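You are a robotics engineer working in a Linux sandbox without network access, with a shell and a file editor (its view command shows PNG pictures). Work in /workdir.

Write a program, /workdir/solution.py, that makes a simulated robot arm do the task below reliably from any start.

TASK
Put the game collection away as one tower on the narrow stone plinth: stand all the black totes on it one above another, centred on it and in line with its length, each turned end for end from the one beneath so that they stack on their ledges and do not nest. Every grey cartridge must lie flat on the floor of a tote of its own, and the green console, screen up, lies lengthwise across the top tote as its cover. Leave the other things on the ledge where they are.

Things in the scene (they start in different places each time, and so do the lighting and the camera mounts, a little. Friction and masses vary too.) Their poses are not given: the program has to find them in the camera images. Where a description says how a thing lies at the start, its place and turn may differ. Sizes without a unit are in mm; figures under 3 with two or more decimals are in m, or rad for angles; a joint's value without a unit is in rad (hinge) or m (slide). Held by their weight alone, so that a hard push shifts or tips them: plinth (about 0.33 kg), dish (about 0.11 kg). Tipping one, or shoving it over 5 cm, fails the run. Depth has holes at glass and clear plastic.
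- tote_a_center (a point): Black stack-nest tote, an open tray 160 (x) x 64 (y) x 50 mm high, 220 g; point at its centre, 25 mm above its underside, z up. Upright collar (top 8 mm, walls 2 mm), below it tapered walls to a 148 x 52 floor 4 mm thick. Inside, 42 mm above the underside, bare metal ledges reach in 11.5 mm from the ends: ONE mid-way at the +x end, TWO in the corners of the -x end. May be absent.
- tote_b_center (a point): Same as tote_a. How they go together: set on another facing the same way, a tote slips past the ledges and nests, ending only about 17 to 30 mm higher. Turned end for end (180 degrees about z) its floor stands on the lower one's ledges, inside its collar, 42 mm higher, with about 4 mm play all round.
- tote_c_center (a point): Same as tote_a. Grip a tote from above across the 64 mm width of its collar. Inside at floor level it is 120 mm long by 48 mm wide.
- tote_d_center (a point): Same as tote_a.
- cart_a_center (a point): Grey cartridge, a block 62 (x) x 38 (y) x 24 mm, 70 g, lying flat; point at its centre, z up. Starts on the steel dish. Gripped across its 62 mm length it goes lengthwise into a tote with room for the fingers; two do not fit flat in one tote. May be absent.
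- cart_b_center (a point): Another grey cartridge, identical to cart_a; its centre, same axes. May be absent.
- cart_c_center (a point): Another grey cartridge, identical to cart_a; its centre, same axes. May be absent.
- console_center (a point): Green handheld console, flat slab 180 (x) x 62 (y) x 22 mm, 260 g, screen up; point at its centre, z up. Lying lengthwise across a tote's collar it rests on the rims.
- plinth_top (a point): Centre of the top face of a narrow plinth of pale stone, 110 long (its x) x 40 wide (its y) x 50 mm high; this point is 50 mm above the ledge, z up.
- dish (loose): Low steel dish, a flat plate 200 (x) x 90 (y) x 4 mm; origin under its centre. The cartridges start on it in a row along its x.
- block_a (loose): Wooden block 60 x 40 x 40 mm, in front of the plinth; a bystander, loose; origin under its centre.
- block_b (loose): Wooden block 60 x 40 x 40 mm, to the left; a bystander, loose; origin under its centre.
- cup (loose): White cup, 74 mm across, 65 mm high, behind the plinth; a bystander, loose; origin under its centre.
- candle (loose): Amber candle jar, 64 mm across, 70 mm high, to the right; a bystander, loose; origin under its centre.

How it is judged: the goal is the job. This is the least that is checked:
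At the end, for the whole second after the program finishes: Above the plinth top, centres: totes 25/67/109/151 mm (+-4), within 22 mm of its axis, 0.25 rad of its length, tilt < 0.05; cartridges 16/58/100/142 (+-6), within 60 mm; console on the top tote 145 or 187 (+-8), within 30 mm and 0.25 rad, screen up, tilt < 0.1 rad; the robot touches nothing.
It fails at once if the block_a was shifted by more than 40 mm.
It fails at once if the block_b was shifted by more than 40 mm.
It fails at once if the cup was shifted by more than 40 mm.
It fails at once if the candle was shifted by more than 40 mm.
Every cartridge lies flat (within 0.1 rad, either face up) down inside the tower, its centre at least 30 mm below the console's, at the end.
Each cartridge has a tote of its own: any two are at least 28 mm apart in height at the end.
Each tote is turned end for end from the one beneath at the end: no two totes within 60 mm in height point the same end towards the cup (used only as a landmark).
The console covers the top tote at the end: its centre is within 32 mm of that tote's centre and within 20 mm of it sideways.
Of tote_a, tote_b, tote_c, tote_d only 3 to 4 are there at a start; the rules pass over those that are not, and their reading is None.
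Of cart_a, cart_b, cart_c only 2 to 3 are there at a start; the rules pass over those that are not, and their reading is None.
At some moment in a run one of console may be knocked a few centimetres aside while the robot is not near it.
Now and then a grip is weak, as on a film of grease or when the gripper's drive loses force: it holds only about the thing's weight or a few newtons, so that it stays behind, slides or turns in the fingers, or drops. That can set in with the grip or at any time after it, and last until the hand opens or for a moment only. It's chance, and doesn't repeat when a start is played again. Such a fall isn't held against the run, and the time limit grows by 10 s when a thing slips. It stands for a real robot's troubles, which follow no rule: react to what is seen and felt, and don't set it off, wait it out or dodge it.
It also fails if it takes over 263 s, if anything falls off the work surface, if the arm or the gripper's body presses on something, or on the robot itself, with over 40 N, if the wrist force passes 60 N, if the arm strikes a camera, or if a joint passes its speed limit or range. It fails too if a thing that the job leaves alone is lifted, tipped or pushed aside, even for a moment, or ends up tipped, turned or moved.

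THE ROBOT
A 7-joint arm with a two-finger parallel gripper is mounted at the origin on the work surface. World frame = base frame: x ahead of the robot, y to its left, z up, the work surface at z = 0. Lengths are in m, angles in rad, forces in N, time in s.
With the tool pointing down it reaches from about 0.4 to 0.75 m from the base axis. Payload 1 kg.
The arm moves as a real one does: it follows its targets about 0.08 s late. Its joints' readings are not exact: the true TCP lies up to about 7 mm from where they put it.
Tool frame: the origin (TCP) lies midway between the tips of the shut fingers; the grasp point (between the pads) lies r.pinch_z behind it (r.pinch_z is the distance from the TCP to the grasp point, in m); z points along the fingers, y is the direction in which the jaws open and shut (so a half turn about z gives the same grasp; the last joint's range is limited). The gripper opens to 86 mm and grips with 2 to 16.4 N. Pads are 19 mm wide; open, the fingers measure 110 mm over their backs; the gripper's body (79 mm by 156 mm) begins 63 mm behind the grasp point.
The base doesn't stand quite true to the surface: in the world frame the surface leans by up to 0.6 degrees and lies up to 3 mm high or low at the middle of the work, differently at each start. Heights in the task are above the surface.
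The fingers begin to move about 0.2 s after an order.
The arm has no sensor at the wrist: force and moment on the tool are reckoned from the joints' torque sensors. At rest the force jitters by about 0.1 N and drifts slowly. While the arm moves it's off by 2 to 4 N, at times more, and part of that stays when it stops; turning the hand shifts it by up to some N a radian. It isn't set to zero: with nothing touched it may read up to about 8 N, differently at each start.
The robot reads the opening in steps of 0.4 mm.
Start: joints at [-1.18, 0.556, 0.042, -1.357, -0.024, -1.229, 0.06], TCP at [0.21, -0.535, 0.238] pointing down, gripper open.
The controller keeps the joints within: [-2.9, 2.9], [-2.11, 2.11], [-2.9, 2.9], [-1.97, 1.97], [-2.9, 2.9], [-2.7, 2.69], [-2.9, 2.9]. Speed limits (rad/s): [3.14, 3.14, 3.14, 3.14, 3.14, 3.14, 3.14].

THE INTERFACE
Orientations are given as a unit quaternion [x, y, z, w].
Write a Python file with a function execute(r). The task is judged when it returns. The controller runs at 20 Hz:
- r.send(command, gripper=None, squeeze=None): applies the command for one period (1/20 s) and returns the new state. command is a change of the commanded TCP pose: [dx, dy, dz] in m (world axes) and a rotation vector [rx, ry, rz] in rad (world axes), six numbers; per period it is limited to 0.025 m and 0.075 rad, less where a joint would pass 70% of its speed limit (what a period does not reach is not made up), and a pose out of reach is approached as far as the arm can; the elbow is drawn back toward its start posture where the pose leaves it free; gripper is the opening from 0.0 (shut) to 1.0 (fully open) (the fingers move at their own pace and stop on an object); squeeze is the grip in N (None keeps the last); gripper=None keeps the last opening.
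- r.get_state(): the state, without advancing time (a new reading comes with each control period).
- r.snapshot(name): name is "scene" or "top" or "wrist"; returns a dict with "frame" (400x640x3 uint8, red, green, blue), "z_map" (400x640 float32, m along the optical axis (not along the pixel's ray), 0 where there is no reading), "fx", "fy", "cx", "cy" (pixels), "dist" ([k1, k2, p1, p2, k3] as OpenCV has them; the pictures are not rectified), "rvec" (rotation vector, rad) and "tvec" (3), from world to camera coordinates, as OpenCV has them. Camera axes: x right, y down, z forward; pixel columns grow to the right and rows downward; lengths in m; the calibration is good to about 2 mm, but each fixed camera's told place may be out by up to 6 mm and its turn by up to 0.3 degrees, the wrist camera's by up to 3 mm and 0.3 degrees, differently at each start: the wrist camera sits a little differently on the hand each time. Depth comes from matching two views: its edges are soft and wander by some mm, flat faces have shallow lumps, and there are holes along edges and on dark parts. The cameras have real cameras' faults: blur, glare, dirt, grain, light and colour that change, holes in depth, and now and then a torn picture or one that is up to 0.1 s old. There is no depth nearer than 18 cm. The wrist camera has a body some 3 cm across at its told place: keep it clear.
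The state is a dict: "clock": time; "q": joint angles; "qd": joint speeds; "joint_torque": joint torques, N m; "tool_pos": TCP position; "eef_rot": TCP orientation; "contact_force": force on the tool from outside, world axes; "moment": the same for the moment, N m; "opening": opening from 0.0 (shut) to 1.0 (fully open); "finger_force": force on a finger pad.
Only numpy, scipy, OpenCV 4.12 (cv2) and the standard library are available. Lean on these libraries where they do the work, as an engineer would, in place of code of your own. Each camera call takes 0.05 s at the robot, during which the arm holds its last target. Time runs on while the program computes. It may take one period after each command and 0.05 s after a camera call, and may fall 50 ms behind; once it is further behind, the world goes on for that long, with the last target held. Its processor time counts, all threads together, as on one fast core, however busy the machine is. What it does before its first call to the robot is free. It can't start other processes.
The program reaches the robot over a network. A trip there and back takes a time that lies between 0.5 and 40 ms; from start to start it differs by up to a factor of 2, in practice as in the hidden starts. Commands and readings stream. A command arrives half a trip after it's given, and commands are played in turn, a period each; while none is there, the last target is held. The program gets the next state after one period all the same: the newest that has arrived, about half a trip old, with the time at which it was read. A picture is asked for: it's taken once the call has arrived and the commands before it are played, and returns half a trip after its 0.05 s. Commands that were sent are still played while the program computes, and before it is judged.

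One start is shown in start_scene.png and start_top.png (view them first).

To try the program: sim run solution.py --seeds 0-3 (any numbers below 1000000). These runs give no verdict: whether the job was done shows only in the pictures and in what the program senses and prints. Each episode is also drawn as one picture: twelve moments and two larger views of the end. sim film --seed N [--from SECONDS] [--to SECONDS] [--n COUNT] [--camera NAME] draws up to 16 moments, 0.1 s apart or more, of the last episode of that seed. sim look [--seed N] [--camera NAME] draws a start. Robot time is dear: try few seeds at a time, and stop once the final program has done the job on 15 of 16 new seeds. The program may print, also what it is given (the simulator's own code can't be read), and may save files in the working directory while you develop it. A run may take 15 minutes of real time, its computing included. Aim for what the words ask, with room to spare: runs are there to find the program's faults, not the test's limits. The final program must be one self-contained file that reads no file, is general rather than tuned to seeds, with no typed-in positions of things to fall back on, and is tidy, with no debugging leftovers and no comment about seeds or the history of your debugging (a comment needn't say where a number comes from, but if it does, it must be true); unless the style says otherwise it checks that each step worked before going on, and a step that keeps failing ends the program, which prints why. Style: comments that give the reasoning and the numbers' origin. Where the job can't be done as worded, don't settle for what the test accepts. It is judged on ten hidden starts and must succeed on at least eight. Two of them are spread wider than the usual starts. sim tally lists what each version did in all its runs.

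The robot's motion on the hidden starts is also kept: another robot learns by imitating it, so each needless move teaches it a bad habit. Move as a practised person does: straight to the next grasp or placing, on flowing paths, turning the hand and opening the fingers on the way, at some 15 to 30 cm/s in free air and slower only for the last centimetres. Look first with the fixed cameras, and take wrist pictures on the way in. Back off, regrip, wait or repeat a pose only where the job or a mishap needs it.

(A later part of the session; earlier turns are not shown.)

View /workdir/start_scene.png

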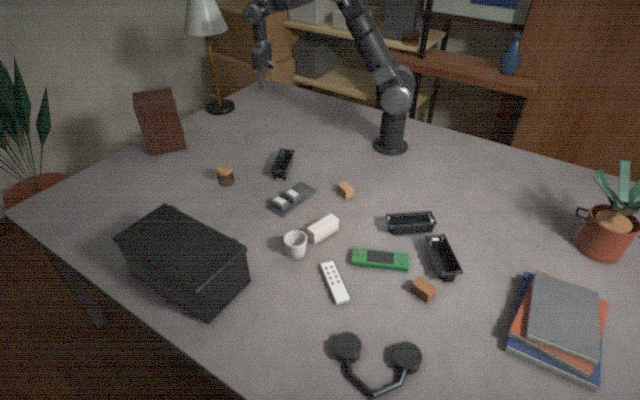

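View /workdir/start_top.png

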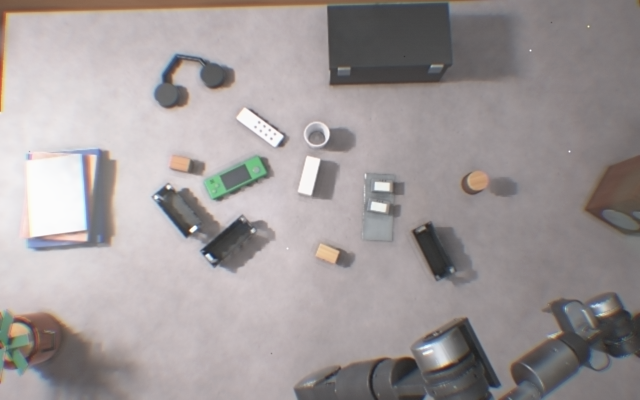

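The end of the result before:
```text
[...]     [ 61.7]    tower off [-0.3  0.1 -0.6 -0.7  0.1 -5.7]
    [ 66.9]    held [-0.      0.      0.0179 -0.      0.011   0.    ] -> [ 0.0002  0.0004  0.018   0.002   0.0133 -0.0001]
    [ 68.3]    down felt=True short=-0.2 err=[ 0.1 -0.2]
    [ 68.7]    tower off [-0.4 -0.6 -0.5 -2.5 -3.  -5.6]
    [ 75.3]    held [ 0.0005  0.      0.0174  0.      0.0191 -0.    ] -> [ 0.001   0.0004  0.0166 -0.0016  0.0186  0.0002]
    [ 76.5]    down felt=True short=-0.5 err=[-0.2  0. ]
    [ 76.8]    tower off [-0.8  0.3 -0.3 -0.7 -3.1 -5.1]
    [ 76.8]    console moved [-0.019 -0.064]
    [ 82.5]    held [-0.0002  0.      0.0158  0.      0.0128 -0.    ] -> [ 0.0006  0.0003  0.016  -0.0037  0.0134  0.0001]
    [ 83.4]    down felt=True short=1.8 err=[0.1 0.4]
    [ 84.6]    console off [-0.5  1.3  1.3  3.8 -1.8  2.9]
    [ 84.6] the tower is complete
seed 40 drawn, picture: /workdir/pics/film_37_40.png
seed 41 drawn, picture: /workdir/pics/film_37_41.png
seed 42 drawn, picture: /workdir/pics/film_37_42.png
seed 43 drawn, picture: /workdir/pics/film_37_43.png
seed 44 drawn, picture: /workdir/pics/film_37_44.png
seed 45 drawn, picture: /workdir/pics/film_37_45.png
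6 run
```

```bash
cd /workdir; python3 dev/show.py 45 7 45; cp data/v.png data/a.png; python3 dev/show.py 44 35 49; cp data/v.png data/b.png;  cp data/v1.png data/b1.png; python3 dev/show.py 43 49 54; cp data/v.png data/c.png
cat > dev/t5.py <<'E'
import sys; sys.path.insert(0,'dev'); from load import load
exec(open('dev/full.py').read())
for seed,t0,t1 in ((41,15,16.4),(43,16,17),(45,7.5,8.6),(45,16.5,17.7),(45,43,44.2),(44,35,49)):
    L=load(seed)
    for i,k,cam,p,(a,b),sup in L['fits']:
        if k!='o' or not t0<L['shots'][i][1]<t1: continue
        view=View([L['shots'][i][2]]); local=in_frame_of(view,p); half=np.array([.08,.032]); o=[]
        for axis, sign in itertools.product((0, 1), (1, -1)):
            wall = ((np.abs(sign * local[:, axis] - half[axis] + 0.003) < 0.005)& (np.abs(local[:, 1 - axis]) < half[1 - axis] - 0.006))
            middle = compose(p, pose(*(sign * half * (np.arange(2) == axis))))[:3]
            o.append(f"{wall.sum()}:{np.percentile(local[wall,2],90)*1e3 if wall.any() else 0:.0f}@{(middle - view.camera[:3, 3]) @ view.camera[:3, 2]:.3f}")
        print(seed,i,f'{sup:.2f}',o,round(ledge_pattern(view,view.shine(),p,pose()[None])[0],2),p[2].round(4))
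E
python3 dev/t5.py
```

View /workdir/data/a.png

View /workdir/data/b.png

View /workdir/data/b1.png

View /workdir/data/c.png

```text
41 10 0.85 ['468:-2@0.209', '530:-1@0.213', '1330:-3@0.202', '276:-4@0.220'] 1.88 0.0483
41 11 0.95 ['483:-1@0.203', '597:-1@0.207', '1323:-2@0.196', '390:-5@0.214'] 1.65 0.0483
41 12 0.90 ['470:-2@0.198', '486:-0@0.201', '1430:-2@0.190', '282:-2@0.208'] 1.73 0.0485
43 11 0.90 ['413:-3@0.212', '401:-1@0.216', '1245:-3@0.206', '408:-5@0.223'] 1.53 0.0508
43 12 0.85 ['488:-3@0.206', '443:-2@0.210', '1158:-3@0.199', '467:-4@0.216'] 1.48 0.0509
43 13 0.70 ['534:-2@0.197', '469:-1@0.200', '1460:-2@0.190', '438:-4@0.207'] 1.53 0.0508
45 8 1.00 ['403:0@0.211', '587:-2@0.214', '392:-4@0.221', '1241:-2@0.204'] 0.37 0.0499
45 9 1.00 ['498:0@0.202', '645:-2@0.205', '416:-4@0.213', '1303:-1@0.195'] 0.36 0.0499
45 10 1.00 ['558:0@0.198', '673:-2@0.201', '410:-3@0.208', '1358:-1@0.190'] 0.33 0.0499
45 13 1.00 ['428:-0@0.211', '560:-2@0.213', '310:-3@0.221', '1222:-2@0.203'] 0.36 0.0498
45 14 1.00 ['508:0@0.203', '610:-2@0.206', '306:-2@0.214', '1360:-2@0.196'] 0.35 0.0498
45 15 0.95 ['535:0@0.198', '662:-2@0.200', '349:-2@0.208', '1460:-2@0.190'] 0.33 0.0498
45 25 0.50 ['484:-2@0.209', '576:-1@0.212', '1239:-2@0.202', '461:-4@0.219'] 0.74 0.0494
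45 26 0.60 ['574:-1@0.200', '591:-0@0.204', '1331:-2@0.194', '642:-4@0.210'] 0.74 0.0492
45 27 0.70 ['587:-1@0.195', '609:-0@0.200', '1486:-1@0.189', '604:-4@0.206'] 0.77 0.0493
44 18 0.75 ['262:-1@0.264', '335:-2@0.221', '476:-9@0.243', '177:1@0.242'] 0.8 0.0445
44 19 0.80 ['196:-1@0.287', '232:-2@0.244', '506:-20@0.266', '23:1@0.265'] 0.6 0.0447
44 19 0.80 ['200:-1@0.287', '233:-2@0.243', '499:-20@0.266', '25:0@0.265'] 0.62 0.0449
44 19 0.00 ['166:-33@0.261', '222:-66@0.217', '670:-28@0.239', '535:-25@0.238'] 0.54 0.069
44 19 0.40 ['224:24@0.312', '178:22@0.266', '489:22@0.289', '904:24@0.289'] 0.99 0.0195
44 19 0.80 ['206:-1@0.288', '226:-4@0.241', '503:-22@0.265', '23:-0@0.265'] 0.66 0.0456
44 19 0.35 ['222:21@0.310', '164:25@0.268', '487:23@0.290', '891:24@0.289'] 0.98 0.0191
44 19 0.75 ['197:-2@0.287', '242:0@0.245', '540:-18@0.266', '79:1@0.266'] 0.8 0.0439
44 19 0.75 ['199:-1@0.287', '235:-2@0.244', '520:-20@0.266', '59:1@0.265'] 0.75 0.0446
44 19 0.00 ['168:-33@0.260', '221:-66@0.217', '677:-28@0.239', '529:-25@0.238'] 0.54 0.069
44 20 0.70 ['200:-2@0.283', '226:-1@0.240', '583:-18@0.262', '85:1@0.261'] 0.73 0.0445
44 20 0.70 ['198:-2@0.283', '223:-1@0.240', '569:-20@0.262', '85:1@0.261'] 0.71 0.0442
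44 20 0.05 ['254:-33@0.256', '215:-71@0.213', '805:-28@0.235', '530:-24@0.234'] 0.54 0.0689
44 20 0.45 ['226:23@0.307', '177:25@0.265', '559:23@0.286', '965:26@0.286'] 0.95 0.0183
44 20 0.75 ['200:-2@0.283', '227:-0@0.241', '599:-16@0.262', '85:2@0.262'] 0.76 0.044
44 20 0.20 ['226:21@0.306', '174:25@0.264', '560:23@0.285', '951:25@0.285'] 0.96 0.0192
44 20 0.80 ['199:-2@0.283', '227:0@0.241', '610:-15@0.262', '98:2@0.262'] 0.82 0.0438
44 20 0.80 ['197:-2@0.283', '226:-1@0.240', '578:-18@0.262', '92:1@0.261'] 0.74 0.0442
44 20 0.10 ['248:-33@0.256', '213:-70@0.214', '806:-27@0.235', '527:-24@0.234'] 0.54 0.0686
44 20 0.80 ['198:-2@0.283', '227:-1@0.240', '580:-16@0.262', '92:1@0.261'] 0.74 0.0442
44 20 0.05 ['254:-33@0.256', '215:-71@0.213', '805:-28@0.235', '530:-24@0.234'] 0.54 0.0689
44 21 0.55 ['198:-1@0.274', '305:-1@0.231', '566:-21@0.253', '14:1@0.252'] 0.51 0.0445
44 21 0.55 ['198:-1@0.274', '305:-1@0.231', '567:-21@0.253', '13:1@0.252'] 0.52 0.0445
44 21 0.05 ['242:-33@0.248', '239:-68@0.205', '837:-28@0.227', '559:-24@0.226'] 0.55 0.0684
44 21 0.50 ['196:21@0.296', '219:20@0.251', '569:19@0.274', '993:21@0.273'] 1.0 0.0224
44 21 0.55 ['198:-1@0.275', '301:-2@0.230', '571:-21@0.253', '14:0@0.252'] 0.52 0.045
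44 21 0.50 ['190:23@0.299', '192:26@0.257', '545:24@0.278', '981:25@0.277'] 0.92 0.0179
44 21 0.65 ['197:-1@0.274', '307:-0@0.232', '568:-20@0.254', '21:2@0.253'] 0.52 0.0441
44 21 0.55 ['198:-1@0.274', '305:-1@0.231', '564:-21@0.253', '15:1@0.252'] 0.51 0.0445
44 21 0.05 ['239:-33@0.247', '240:-68@0.205', '839:-28@0.227', '548:-24@0.226'] 0.55 0.0685
44 21 0.55 ['198:-1@0.274', '305:-1@0.231', '568:-21@0.253', '13:1@0.252'] 0.52 0.0445
44 21 0.05 ['242:-33@0.248', '238:-68@0.205', '836:-28@0.227', '559:-24@0.226'] 0.55 0.0684
44 22 1.00 ['128:-4@0.329', '154:-3@0.373', '403:-2@0.351', '419:-5@0.351'] -1.42 0.0441
44 23 0.75 ['190:-2@0.318', '164:-2@0.275', '405:-20@0.297', '114:1@0.296'] 0.95 0.0442
44 23 0.75 ['189:-2@0.318', '164:-2@0.275', '405:-20@0.298', '114:1@0.296'] 0.95 0.0441
44 23 0.05 ['154:-27@0.295', '186:-28@0.252', '530:-30@0.274', '400:-25@0.272'] 0.69 0.0692
44 23 0.40 ['236:24@0.343', '133:22@0.298', '444:21@0.320', '713:25@0.320'] 1.07 0.019
44 23 0.80 ['194:-1@0.319', '154:-3@0.273', '415:-16@0.296', '116:1@0.296'] 0.98 0.0448
44 23 0.45 ['237:22@0.342', '135:24@0.300', '449:22@0.321', '714:25@0.320'] 1.08 0.0185
44 23 0.80 ['188:-2@0.318', '165:-0@0.276', '411:-19@0.298', '119:2@0.296'] 0.93 0.0436
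44 23 0.75 ['187:-2@0.318', '165:-1@0.275', '403:-21@0.298', '114:1@0.296'] 0.87 0.044
44 23 0.00 ['153:-27@0.295', '190:-28@0.252', '531:-30@0.274', '398:-25@0.272'] 0.69 0.0692
44 23 0.75 ['189:-2@0.318', '164:-2@0.275', '405:-20@0.298', '114:1@0.296'] 0.95 0.0441
44 23 0.05 ['154:-27@0.295', '186:-28@0.252', '532:-30@0.274', '404:-25@0.272'] 0.69 0.0692
44 24 0.60 ['196:-1@0.297', '245:-2@0.254', '511:-21@0.276', '39:1@0.275'] 0.75 0.0442
44 24 0.65 ['196:-1@0.297', '244:-3@0.253', '520:-21@0.276', '38:1@0.275'] 0.74 0.0443
44 24 0.05 ['266:-33@0.270', '204:-72@0.226', '694:-30@0.249', '448:-24@0.247'] 0.56 0.0689
44 24 0.65 ['219:27@0.325', '200:21@0.275', '522:23@0.300', '817:26@0.300'] 0.99 0.0179
44 24 0.75 ['205:-0@0.298', '230:-6@0.249', '517:-22@0.274', '33:1@0.274'] 0.76 0.046
44 24 0.25 ['220:22@0.320', '189:24@0.278', '526:22@0.299', '819:25@0.298'] 1.01 0.0192
44 24 0.65 ['196:-1@0.297', '263:-1@0.255', '520:-21@0.276', '46:2@0.276'] 0.77 0.0435
44 24 0.70 ['196:-1@0.297', '244:-3@0.253', '528:-21@0.276', '53:1@0.274'] 0.8 0.0443
44 24 0.05 ['269:-33@0.270', '210:-72@0.226', '700:-30@0.249', '379:-25@0.247'] 0.56 0.0688
44 24 0.65 ['198:-1@0.297', '242:-3@0.253', '514:-22@0.276', '41:1@0.275'] 0.76 0.0444
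44 24 0.05 ['268:-33@0.270', '208:-72@0.226', '701:-29@0.249', '468:-24@0.248'] 0.56 0.069
44 25 0.75 ['176:-0@0.288', '208:-1@0.245', '453:-21@0.267', '0:0@0.266'] 0.48 0.0443
44 25 0.80 ['174:-1@0.288', '206:-2@0.244', '455:-21@0.267', '0:0@0.266'] 0.49 0.0444
44 25 0.05 ['244:-33@0.262', '214:-69@0.218', '698:-27@0.241', '540:-24@0.240'] 0.56 0.0681
44 25 0.65 ['191:26@0.314', '156:23@0.269', '476:24@0.292', '930:27@0.292'] 0.97 0.0173
44 25 0.80 ['180:-0@0.289', '204:-2@0.244', '477:-21@0.266', '1:-42@0.266'] 0.5 0.0446
44 25 0.50 ['181:23@0.312', '149:25@0.270', '479:24@0.292', '930:26@0.291'] 0.97 0.0177
44 25 0.80 ['177:-0@0.288', '218:-0@0.246', '471:-20@0.267', '0:0@0.267'] 0.51 0.0435
44 25 0.80 ['174:-1@0.288', '206:-2@0.244', '455:-21@0.267', '0:0@0.266'] 0.49 0.0444
44 25 0.05 ['244:-33@0.262', '214:-69@0.218', '698:-27@0.241', '540:-24@0.240'] 0.56 0.0681
44 25 0.75 ['174:-1@0.288', '206:-2@0.244', '458:-21@0.267', '0:0@0.266'] 0.48 0.0444
44 25 0.05 ['244:-33@0.262', '211:-69@0.218', '691:-27@0.241', '556:-24@0.240'] 0.56 0.0681
44 26 0.65 ['138:-4@0.330', '107:-3@0.373', '97:0@0.351', '320:-18@0.352'] -1.0 0.0443
44 26 0.95 ['127:-5@0.330', '106:-3@0.374', '406:-1@0.351', '389:-5@0.353'] -1.4 0.0441
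44 27 0.75 ['144:-2@0.342', '151:-3@0.299', '393:-19@0.321', '83:1@0.320'] 0.9 0.0442
44 27 0.70 ['144:-2@0.343', '151:-3@0.299', '396:-18@0.322', '87:1@0.320'] 0.92 0.0438
44 27 0.05 ['117:-26@0.320', '185:-27@0.277', '484:-28@0.300', '380:-24@0.298'] 0.77 0.0675
44 27 0.75 ['172:18@0.361', '116:18@0.319', '389:16@0.341', '590:20@0.340'] 1.19 0.0234
44 27 0.70 ['146:-2@0.342', '151:-3@0.299', '390:-19@0.322', '87:1@0.320'] 0.93 0.0439
44 27 0.70 ['171:16@0.360', '114:19@0.320', '390:16@0.340', '594:20@0.340'] 1.24 0.0236
44 27 0.80 ['154:-2@0.342', '146:-0@0.302', '436:-3@0.323', '548:1@0.322'] 1.37 0.0425
```

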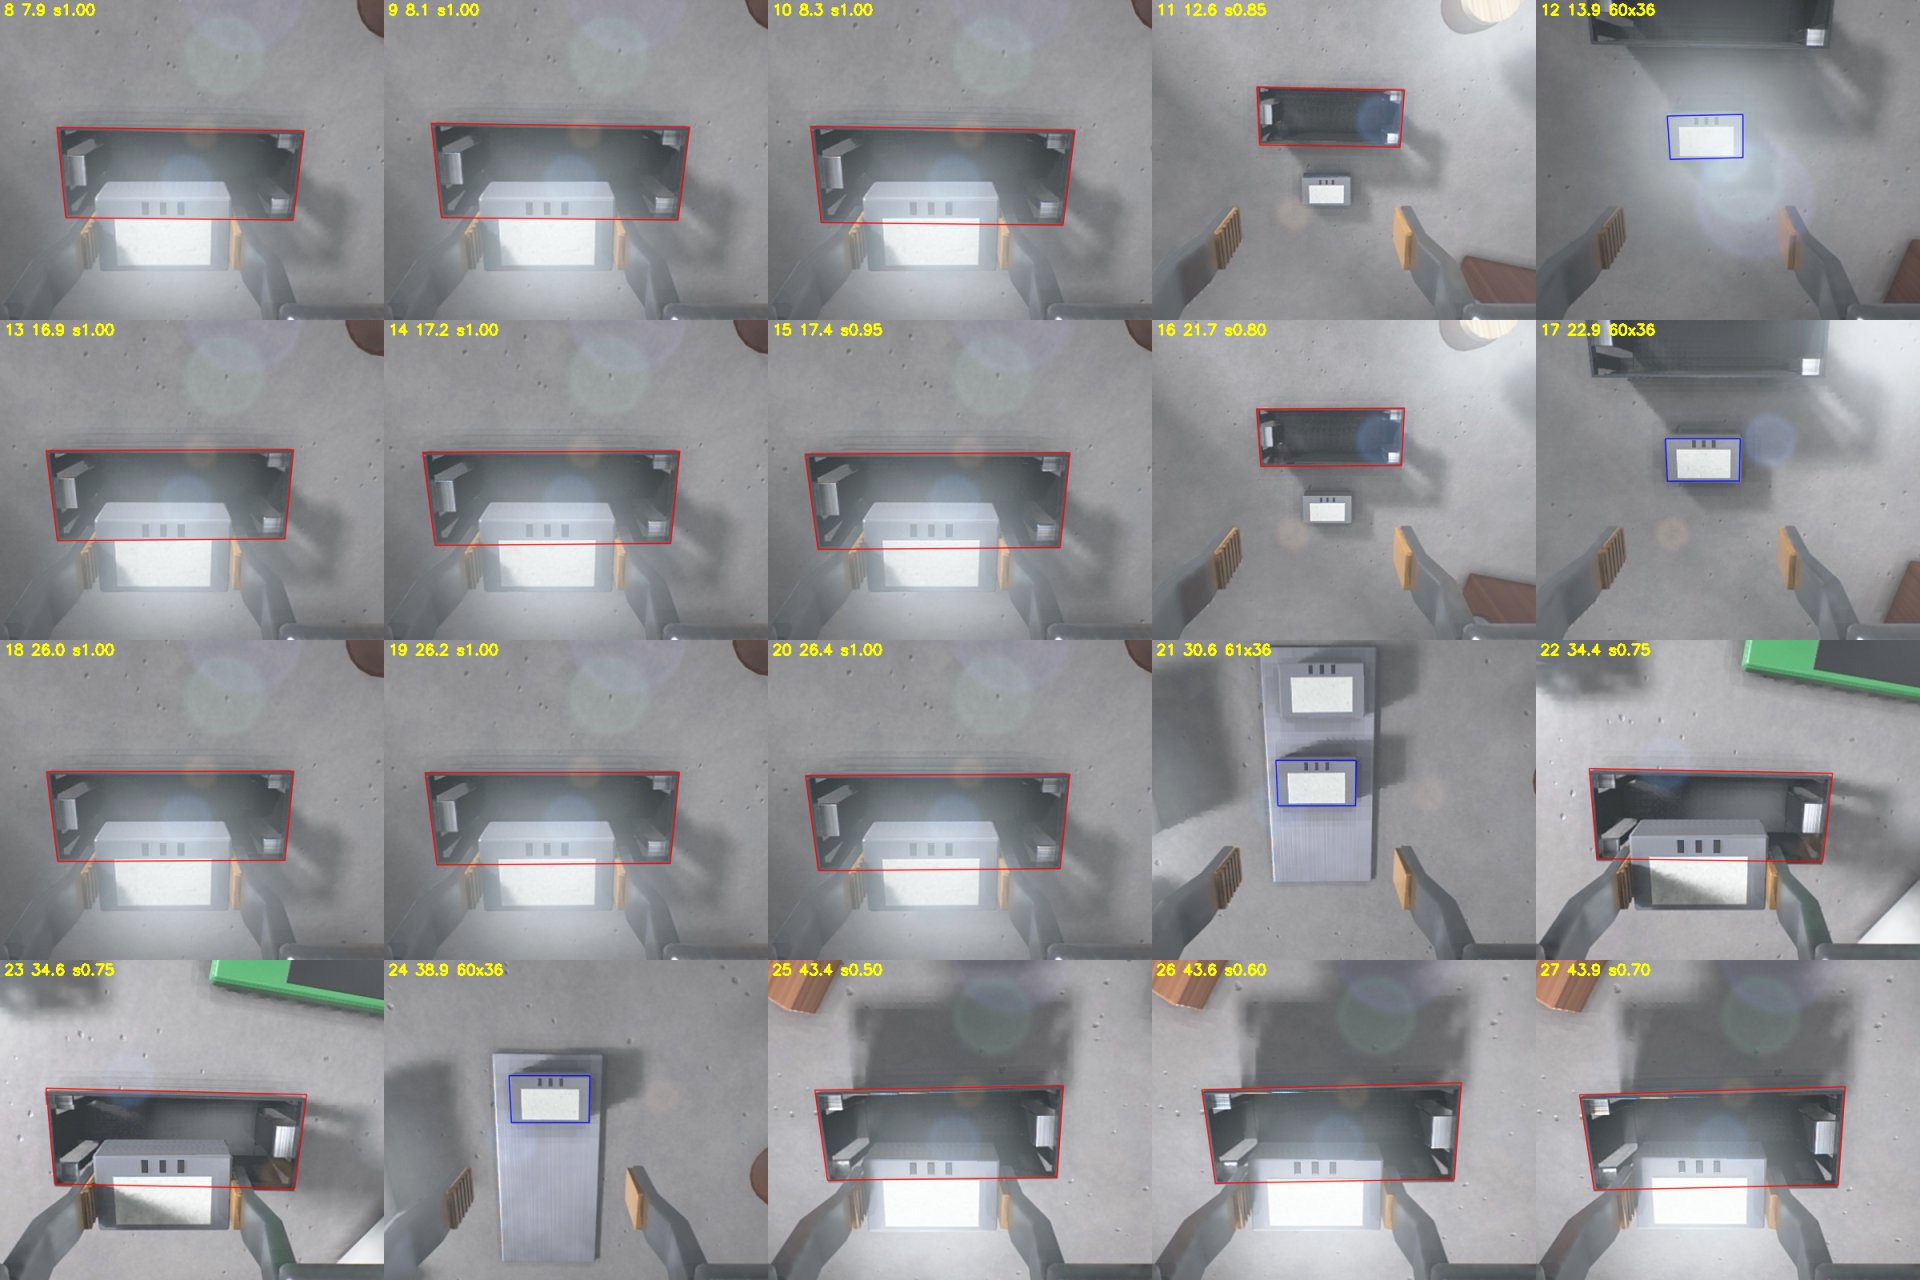

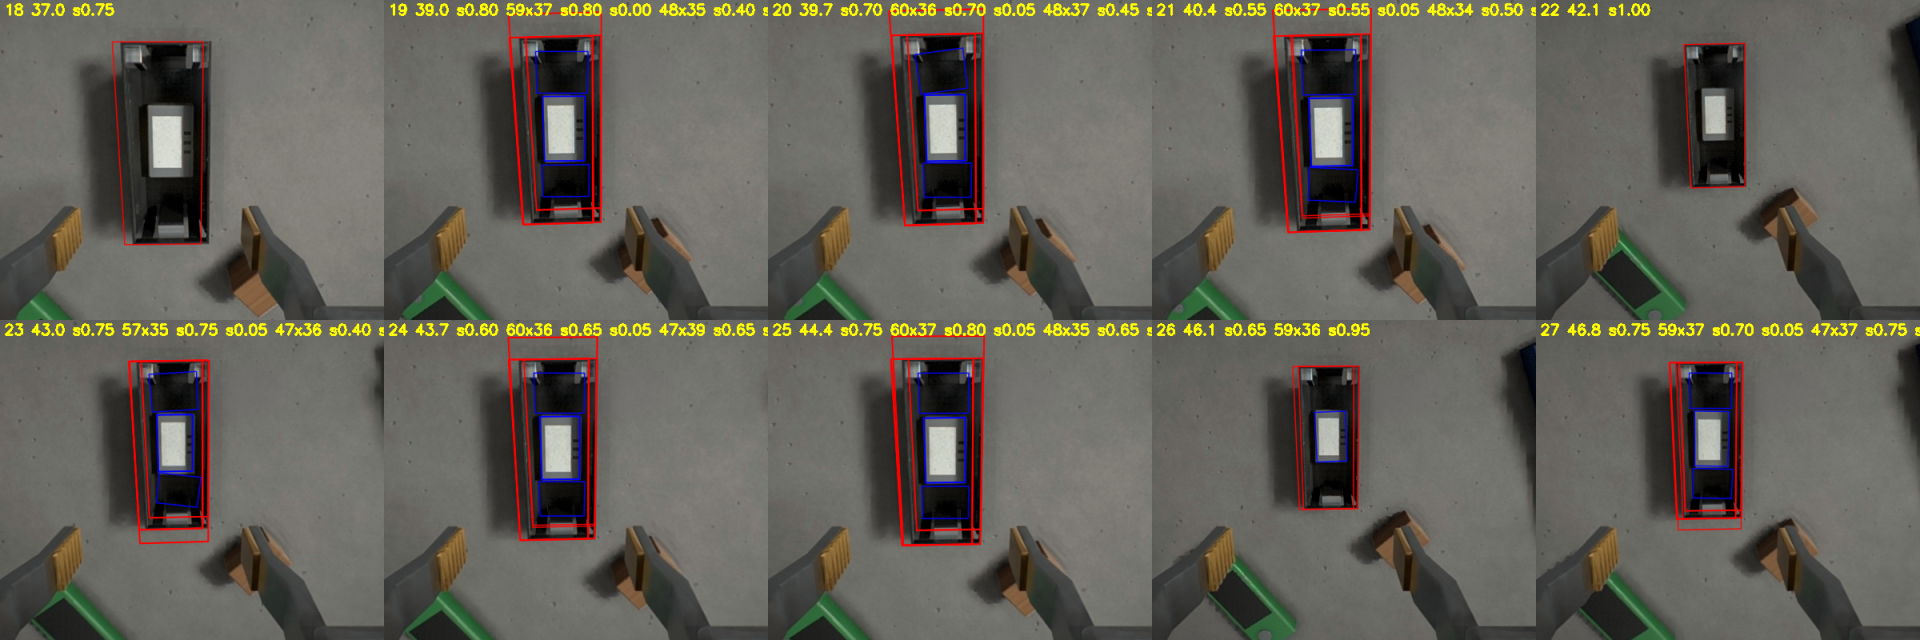

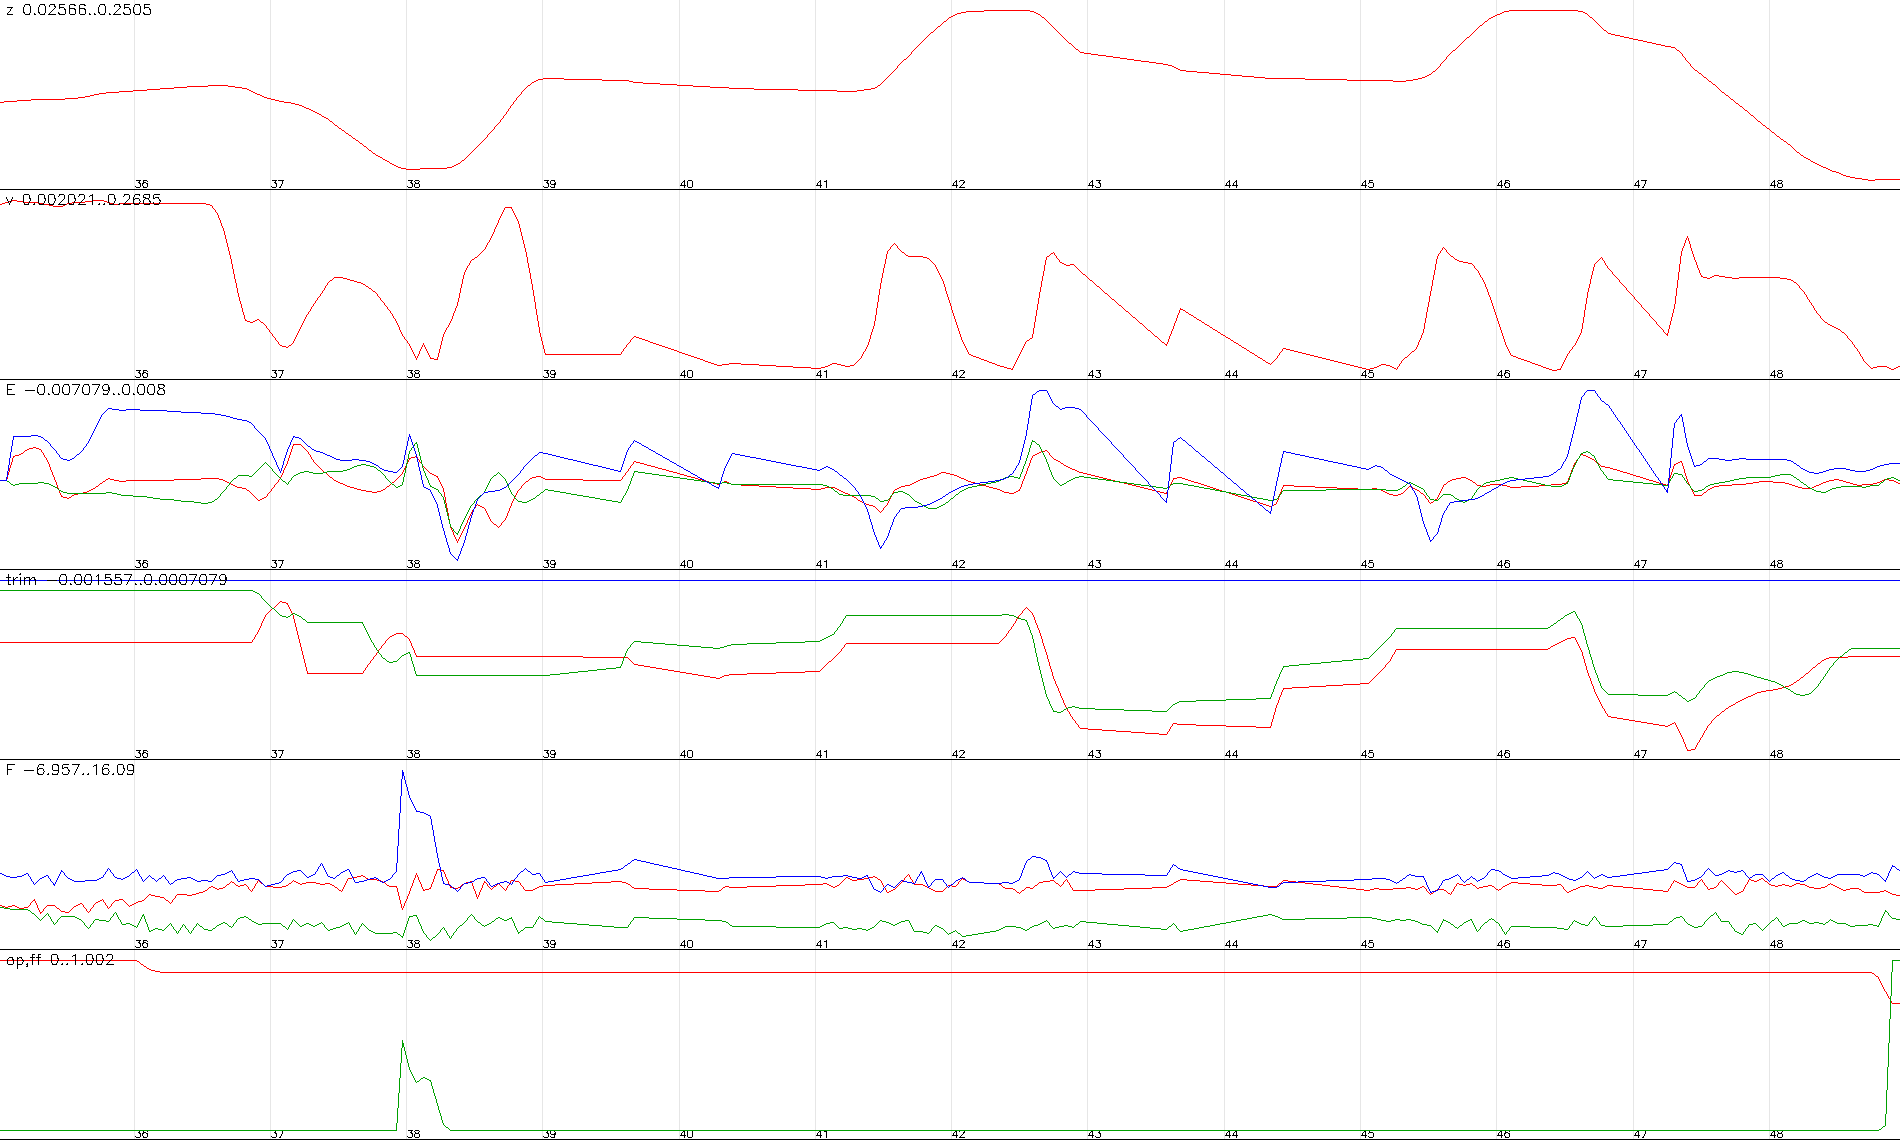

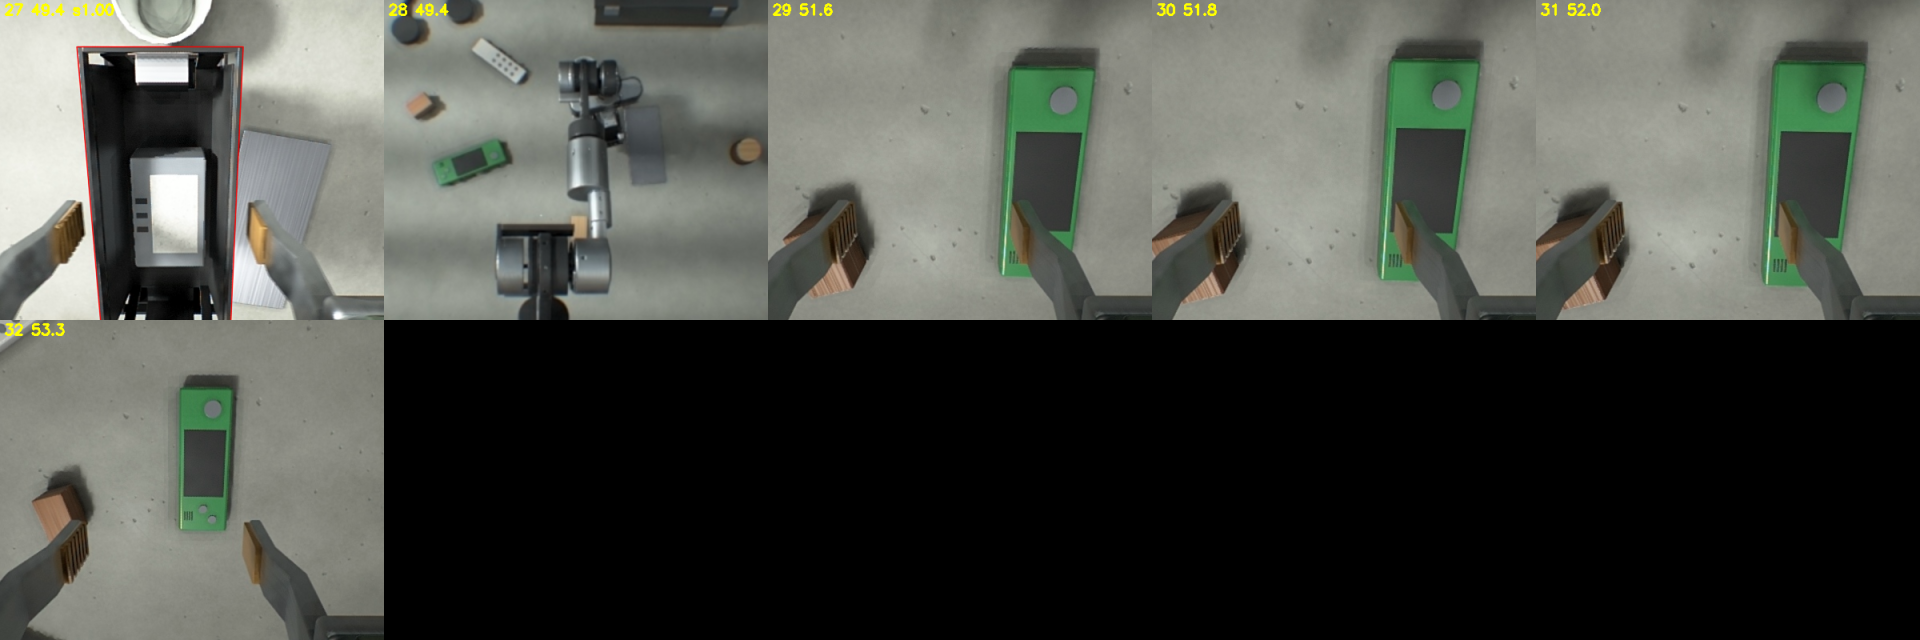

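```bash
cd /workdir; python3 - <<'E'
import sys; sys.path.insert(0,'dev'); from ed import *
sub('f_read.py','''    below_rim = cv2.transform(points, np.linalg.inv(matrix(p))[2:3]) < -0.025
    outline = Outline(view, "tote")
    outline.blank(ok & below_rim)
''','''    walls = ok & (np.abs(cv2.transform(points, np.linalg.inv(matrix(p))[2:3]) + 0.012) < 0.018)
    outline = Outline(view, "tote")
    outline.image -= 0.8 * walls    # soft edges, but they show in any light
''','''points[ok & (view.hidden[::2, ::2] == 0)])''','''points[ok])''',
'''        if wall.sum() > 15 and (middle - view.camera[:3, 3]) @ view.camera[:3, 2] > 0.192:    # depth's range
            tops.append(np.percentile(local[wall, 2], 90))
    # Every wall with readings must reach the rim, or at least the ledges, and no higher.
    if not all(-COLLAR - 0.003 < top < 0.005 for top in tops):
        return None
''','''        in_range = (middle - view.camera[:3, 3]) @ view.camera[:3, 2] > 0.192
        if wall.sum() > 15 and in_range and not view.look_up(view.hidden, middle[None])[0]:
            walls += 1
            # It must reach the rim and no higher; at the ends the ledges may be all that shows.
            if not (-0.008 if axis else -COLLAR - 0.003) < np.percentile(local[wall, 2], 92) < 0.005:
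                return None
''','half, tops = np.array(SIZE["tote"][:2]) / 2, []','half, walls = np.array(SIZE["tote"][:2]) / 2, 0','(0.4 if len(tops) >= 3 else 0.65)','(0.4 if walls >= 2 else 0.65)')
sub('h_robot.py','''        arm.run(lambda: apart(arm.targets[0], hand) < 0.0015 and arm.sideways_speed() < 0.025
                and abs(arm.targets[0][3] - hand[3]) < 0.01, settle=12)''','''        arm.run(lambda: apart(arm.targets[0], hand) < 0.0015 and arm.sideways_speed() < 0.025
                and abs(arm.targets[0][3] - hand[3]) < 0.01
                and abs(arm.targets[-1][2] - arm.targets[0][2]) < 0.1 * 2 * DT
                and -0.01 < arm.targets[-1][2] - hand[2] < sink + 0.005, settle=12)''')
sub('i_job.py','''        arm.run(lambda: abs(arm.targets[0][2] - height) < 0.002, settle=12)
''','')
between('i_job.py','    def follow_console','    def move_aside','''    def follow_console(self):
        """The console may have been knocked aside; a fixed camera that sees it whole tells where to."""
        world = self.world
        for name, (offset, first_size) in world.console_looks.items():
            seen = green_patch(View([self.r.snapshot(name)]), world.console.pose - offset)
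            # Any other size means that the arm or the tower hides a part.
            if seen and np.abs(np.subtract(seen[1:], first_size)).max() < 0.016:
                print("   console moved", name, (seen[0] + offset - world.console.pose)[:2].round(3))  #DBG
                world.console.pose = on_plane(world.ground, seen[0] + offset, SIZE["console"][2])
                return

''')
sub('c_survey.py','''def label_cue(''','''def green_patch(view, near):
    """Pose, length and width of the green patch that a fixed camera shows about a pose."""
    offsets = span(0.22, 0.004)
    points = np.stack(np.meshgrid(offsets, offsets, [0.0], indexing="ij"), -1)[:, :, 0] + near[:3]
    green = cv2.blur(sample(view.greenness(), view.project(points)), (2, 2))
    strong = np.sort(green, None)[-150]     # the console has some 400 green cells
    mask = cv2.morphologyEx((green > strong / 2).astype(np.uint8), cv2.MORPH_CLOSE, np.ones((7, 7)))
    if strong < 0.05 or not mask.any():
        return None
    labels = cv2.connectedComponents(mask)[1]
    return rectangle(points[labels == np.bincount(labels[mask > 0]).argmax()])


def label_cue(''')
sub('g_world.py','''        self.tower = []
''','''        # For each fixed camera, how far off it sees the console and how large.
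        self.console_looks = {}
        for name, view in (("top", survey.top), ("scene", scene)):
            seen = green_patch(view, console)
            if seen:
                self.console_looks[name] = (console - seen[0]) * (1, 1, 0, 0, 0, 0), seen[1:]
        self.tower = []
''','''        for thing in self.loose():
            thing.pose += error
''','''        for thing in self.loose():
            thing.pose += error
        for offset, _ in self.console_looks.values():
            offset += error
''')
sub('i_job.py','''        kind, target = self.thing.kind, self.world.top() + pose(z=rise)
''','''        kind, target = self.thing.kind, self.world.top() + pose(z=rise)
        # Lest small offsets add up, spend up to 0.7 mm of the play on getting back to the middle.
        target[:2] += np.clip((self.world.plinth - target)[:2] / 2, -0.0007, 0.0007)
''')
E
cat src/[a-z]_*.py > dev/full.py
cat > dev/t6.py <<'E'
import sys,time,glob; sys.path.insert(0,'dev'); from load import load
exec(open('dev/full.py').read())
import pickle
np.set_printoptions(precision=1,suppress=True,linewidth=180,floatmode='fixed')
rng=np.random.default_rng(0); n=bad=0
for seed in (8,9,10,11,34,35,36,40,41,42,43,44,45):
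    L=load(seed); mount=[f[2] for f in L['fits'] if f[1]=='o' and abs(f[2][0,3])<.1][0]; done=set()
    for i,k,cam,p,(a,b),sup in L['fits']:
        if k!='o' or i in done or abs(cam[0,3])<.1 or p[2]>.06: continue
        done.add(i); t=L['shots'][i][1]; st=[s[0] for s in L['steps'] if s[0]['clock']<=t][-1]; res=[]
        for rep in range(3):
            d=dict(L['shots'][i][2]); f=d['frame'].astype(np.float32)
            if rep==1: f=cv2.GaussianBlur(f,(0,0),1.3)*.2+rng.normal(0,2,f.shape)
            if rep==2: f=f*1.4+15+rng.normal(0,8,f.shape)
            d['frame']=np.clip(f,0,255).astype(np.uint8)
            v=View([d]); hand=cam@np.linalg.inv(mount); inner=st['opening']*.043-.003
            for side in(1,-1): v.hide(apply(hand,np.array(list(itertools.product((-0.014, 0.014), (side * inner, side * 0.06), (-0.002, 0.06))))))
            if st['finger_force']>5: v.hide(apply(hand,body('cartridge',pose(0,0,.017,np.pi/2))*1.1))
            v.hidden[370:]=1
            res.append(read_tote(v,p+pose(*rng.uniform(-.009,.009,2),0,rng.uniform(-.12,.12))))
        n+=3
        if any(q is None for q in res) or max(apart(q,p) for q in res)>.002: print(seed,i,[None if q is None else compose(inverse(p),q)[:3]*1e3 for q in res])
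    S=L['shots']; top=View([s[2] for s in S[:4]]); sc=View([S[4][2]]); W=World(Survey(top),sc)
    later=[s for s in S[6:] if s[0]=='top'][0]; g=green_patch(View([later[2]]),W.console.pose)
    print(seed,{k:(o[:2]*1e3,np.array(s)*1e3) for k,(o,s) in W.console_looks.items()},g and np.array(g[1:])*1e3)
print(n)
E
python3 dev/t6.py
```

```text
8 {'top': (array([-1.2,  0.5]), array([184.6,  68.7])), 'scene': (array([-18.8,  -8.4]), array([191.4,  62.6]))} [184.8  70.4]
9 {'top': (array([-0.4,  7.2]), array([178.2,  70.7])), 'scene': (array([-3.5, -4.3]), array([187.1,  75.1]))} [181.6  71.7]
10 {'top': (array([-4.9,  4.5]), array([182.5,  68.3])), 'scene': (array([-17.3,  -9.5]), array([187.1,  82.0]))} [176.6  68.4]
11 {'top': (array([-32.8,  18.4]), array([103.8,  71.6])), 'scene': (array([-17.8, -10.1]), array([184.6,  76.9]))} [71.0 61.0]
34 8 [None, None, None]
34 {'top': (array([-5.2, -3.6]), array([184.3,  69.8])), 'scene': (array([-6.7, -6.2]), array([193.3,  68.1]))} [186.3  68.2]
35 {'top': (array([-0.0,  2.0]), array([184.2,  66.1])), 'scene': (array([-15.5,   0.3]), array([194.7,  65.0]))} [76.0 60.0]
36 11 [array([-0.0,  3.3, -0.0]), array([ 0.1, -0.1, -0.5]), array([ 0.4,  1.0, -0.1])]
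36 {'top': (array([32.0, 32.0]), array([90.5, 67.9])), 'scene': (array([-14.0, -18.0]), array([192.3,  67.9]))} [70.7 67.9]
40 {'top': (array([ 1.2, -1.8]), array([184.9,  68.4])), 'scene': (array([-10.2, -13.1]), array([193.1,  69.7]))} [183.0  69.8]
41 {'top': (array([ 0.9, -3.3]), array([185.7,  69.1])), 'scene': (array([-10.9,  -5.5]), array([184.5,  87.8]))} [184.5  69.2]
42 {'top': (array([-1.4, -3.8]), array([187.2,  72.1])), 'scene': (array([-10.5,  -9.2]), array([199.9,  73.9]))} [188.6  74.0]
43 18 [array([ 0.0, -0.0,  0.0]), array([ 0.3,  0.1, -0.7]), array([ 1.0, -2.8, -2.8])]
43 {'top': (array([0.4, 1.8]), array([185.8,  71.2])), 'scene': (array([-14.7,  -6.3]), array([182.8,  76.2]))} [186.6  73.0]
44 12 [array([0.0, 0.0, 0.0]), array([-0.0,  0.0, -0.5]), array([0.2, 2.2, 0.3])]
44 18 [array([-0.0,  6.2, -0.2]), array([-0.1,  6.0, -0.9]), array([-0.0,  6.2, -0.4])]
44 19 [array([-0.1,  7.3, -0.5]), array([-0.0,  7.4, -1.6]), array([-0.1,  7.4, -0.6])]
44 20 [array([-0.1,  6.7, -0.3]), array([-0.0,  7.2, -0.6]), array([-0.1,  6.7, -0.3])]
44 21 [array([-0.0,  7.4, -0.2]), array([-0.1,  8.4, -0.5]), array([-0.1,  7.5, -0.1])]
44 23 [array([-0.0,  5.6, -0.2]), array([-0.3,  5.7, -0.2]), array([-0.0,  5.8, -0.6])]
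44 24 [array([-0.0,  6.9, -0.2]), array([-0.0,  7.7, -0.4]), array([-0.0,  7.1, -0.2])]
44 25 [array([-0.1,  8.1, -0.5]), array([-0.1,  7.6, -0.7]), array([-0.0,  8.2, -0.3])]
44 26 [array([ 0.0, -6.4, -0.6]), array([ 0.3, -6.3, -0.1]), array([ 0.0, -6.2, -0.5])]
44 27 [array([-0.1,  6.7, -0.8]), array([-0.2,  6.0, -0.6]), array([-0.0,  6.6, -0.7])]
44 {'top': (array([-4.0, -0.0]), array([188.2,  71.8])), 'scene': (array([-17.9,  -6.5]), array([187.2,  67.9]))} [187.3  72.7]
45 {'top': (array([-0.9,  1.2]), array([189.2,  69.4])), 'scene': (array([  2.3, -10.0]), array([181.4,  76.4]))} [189.7  69.7]
384
```

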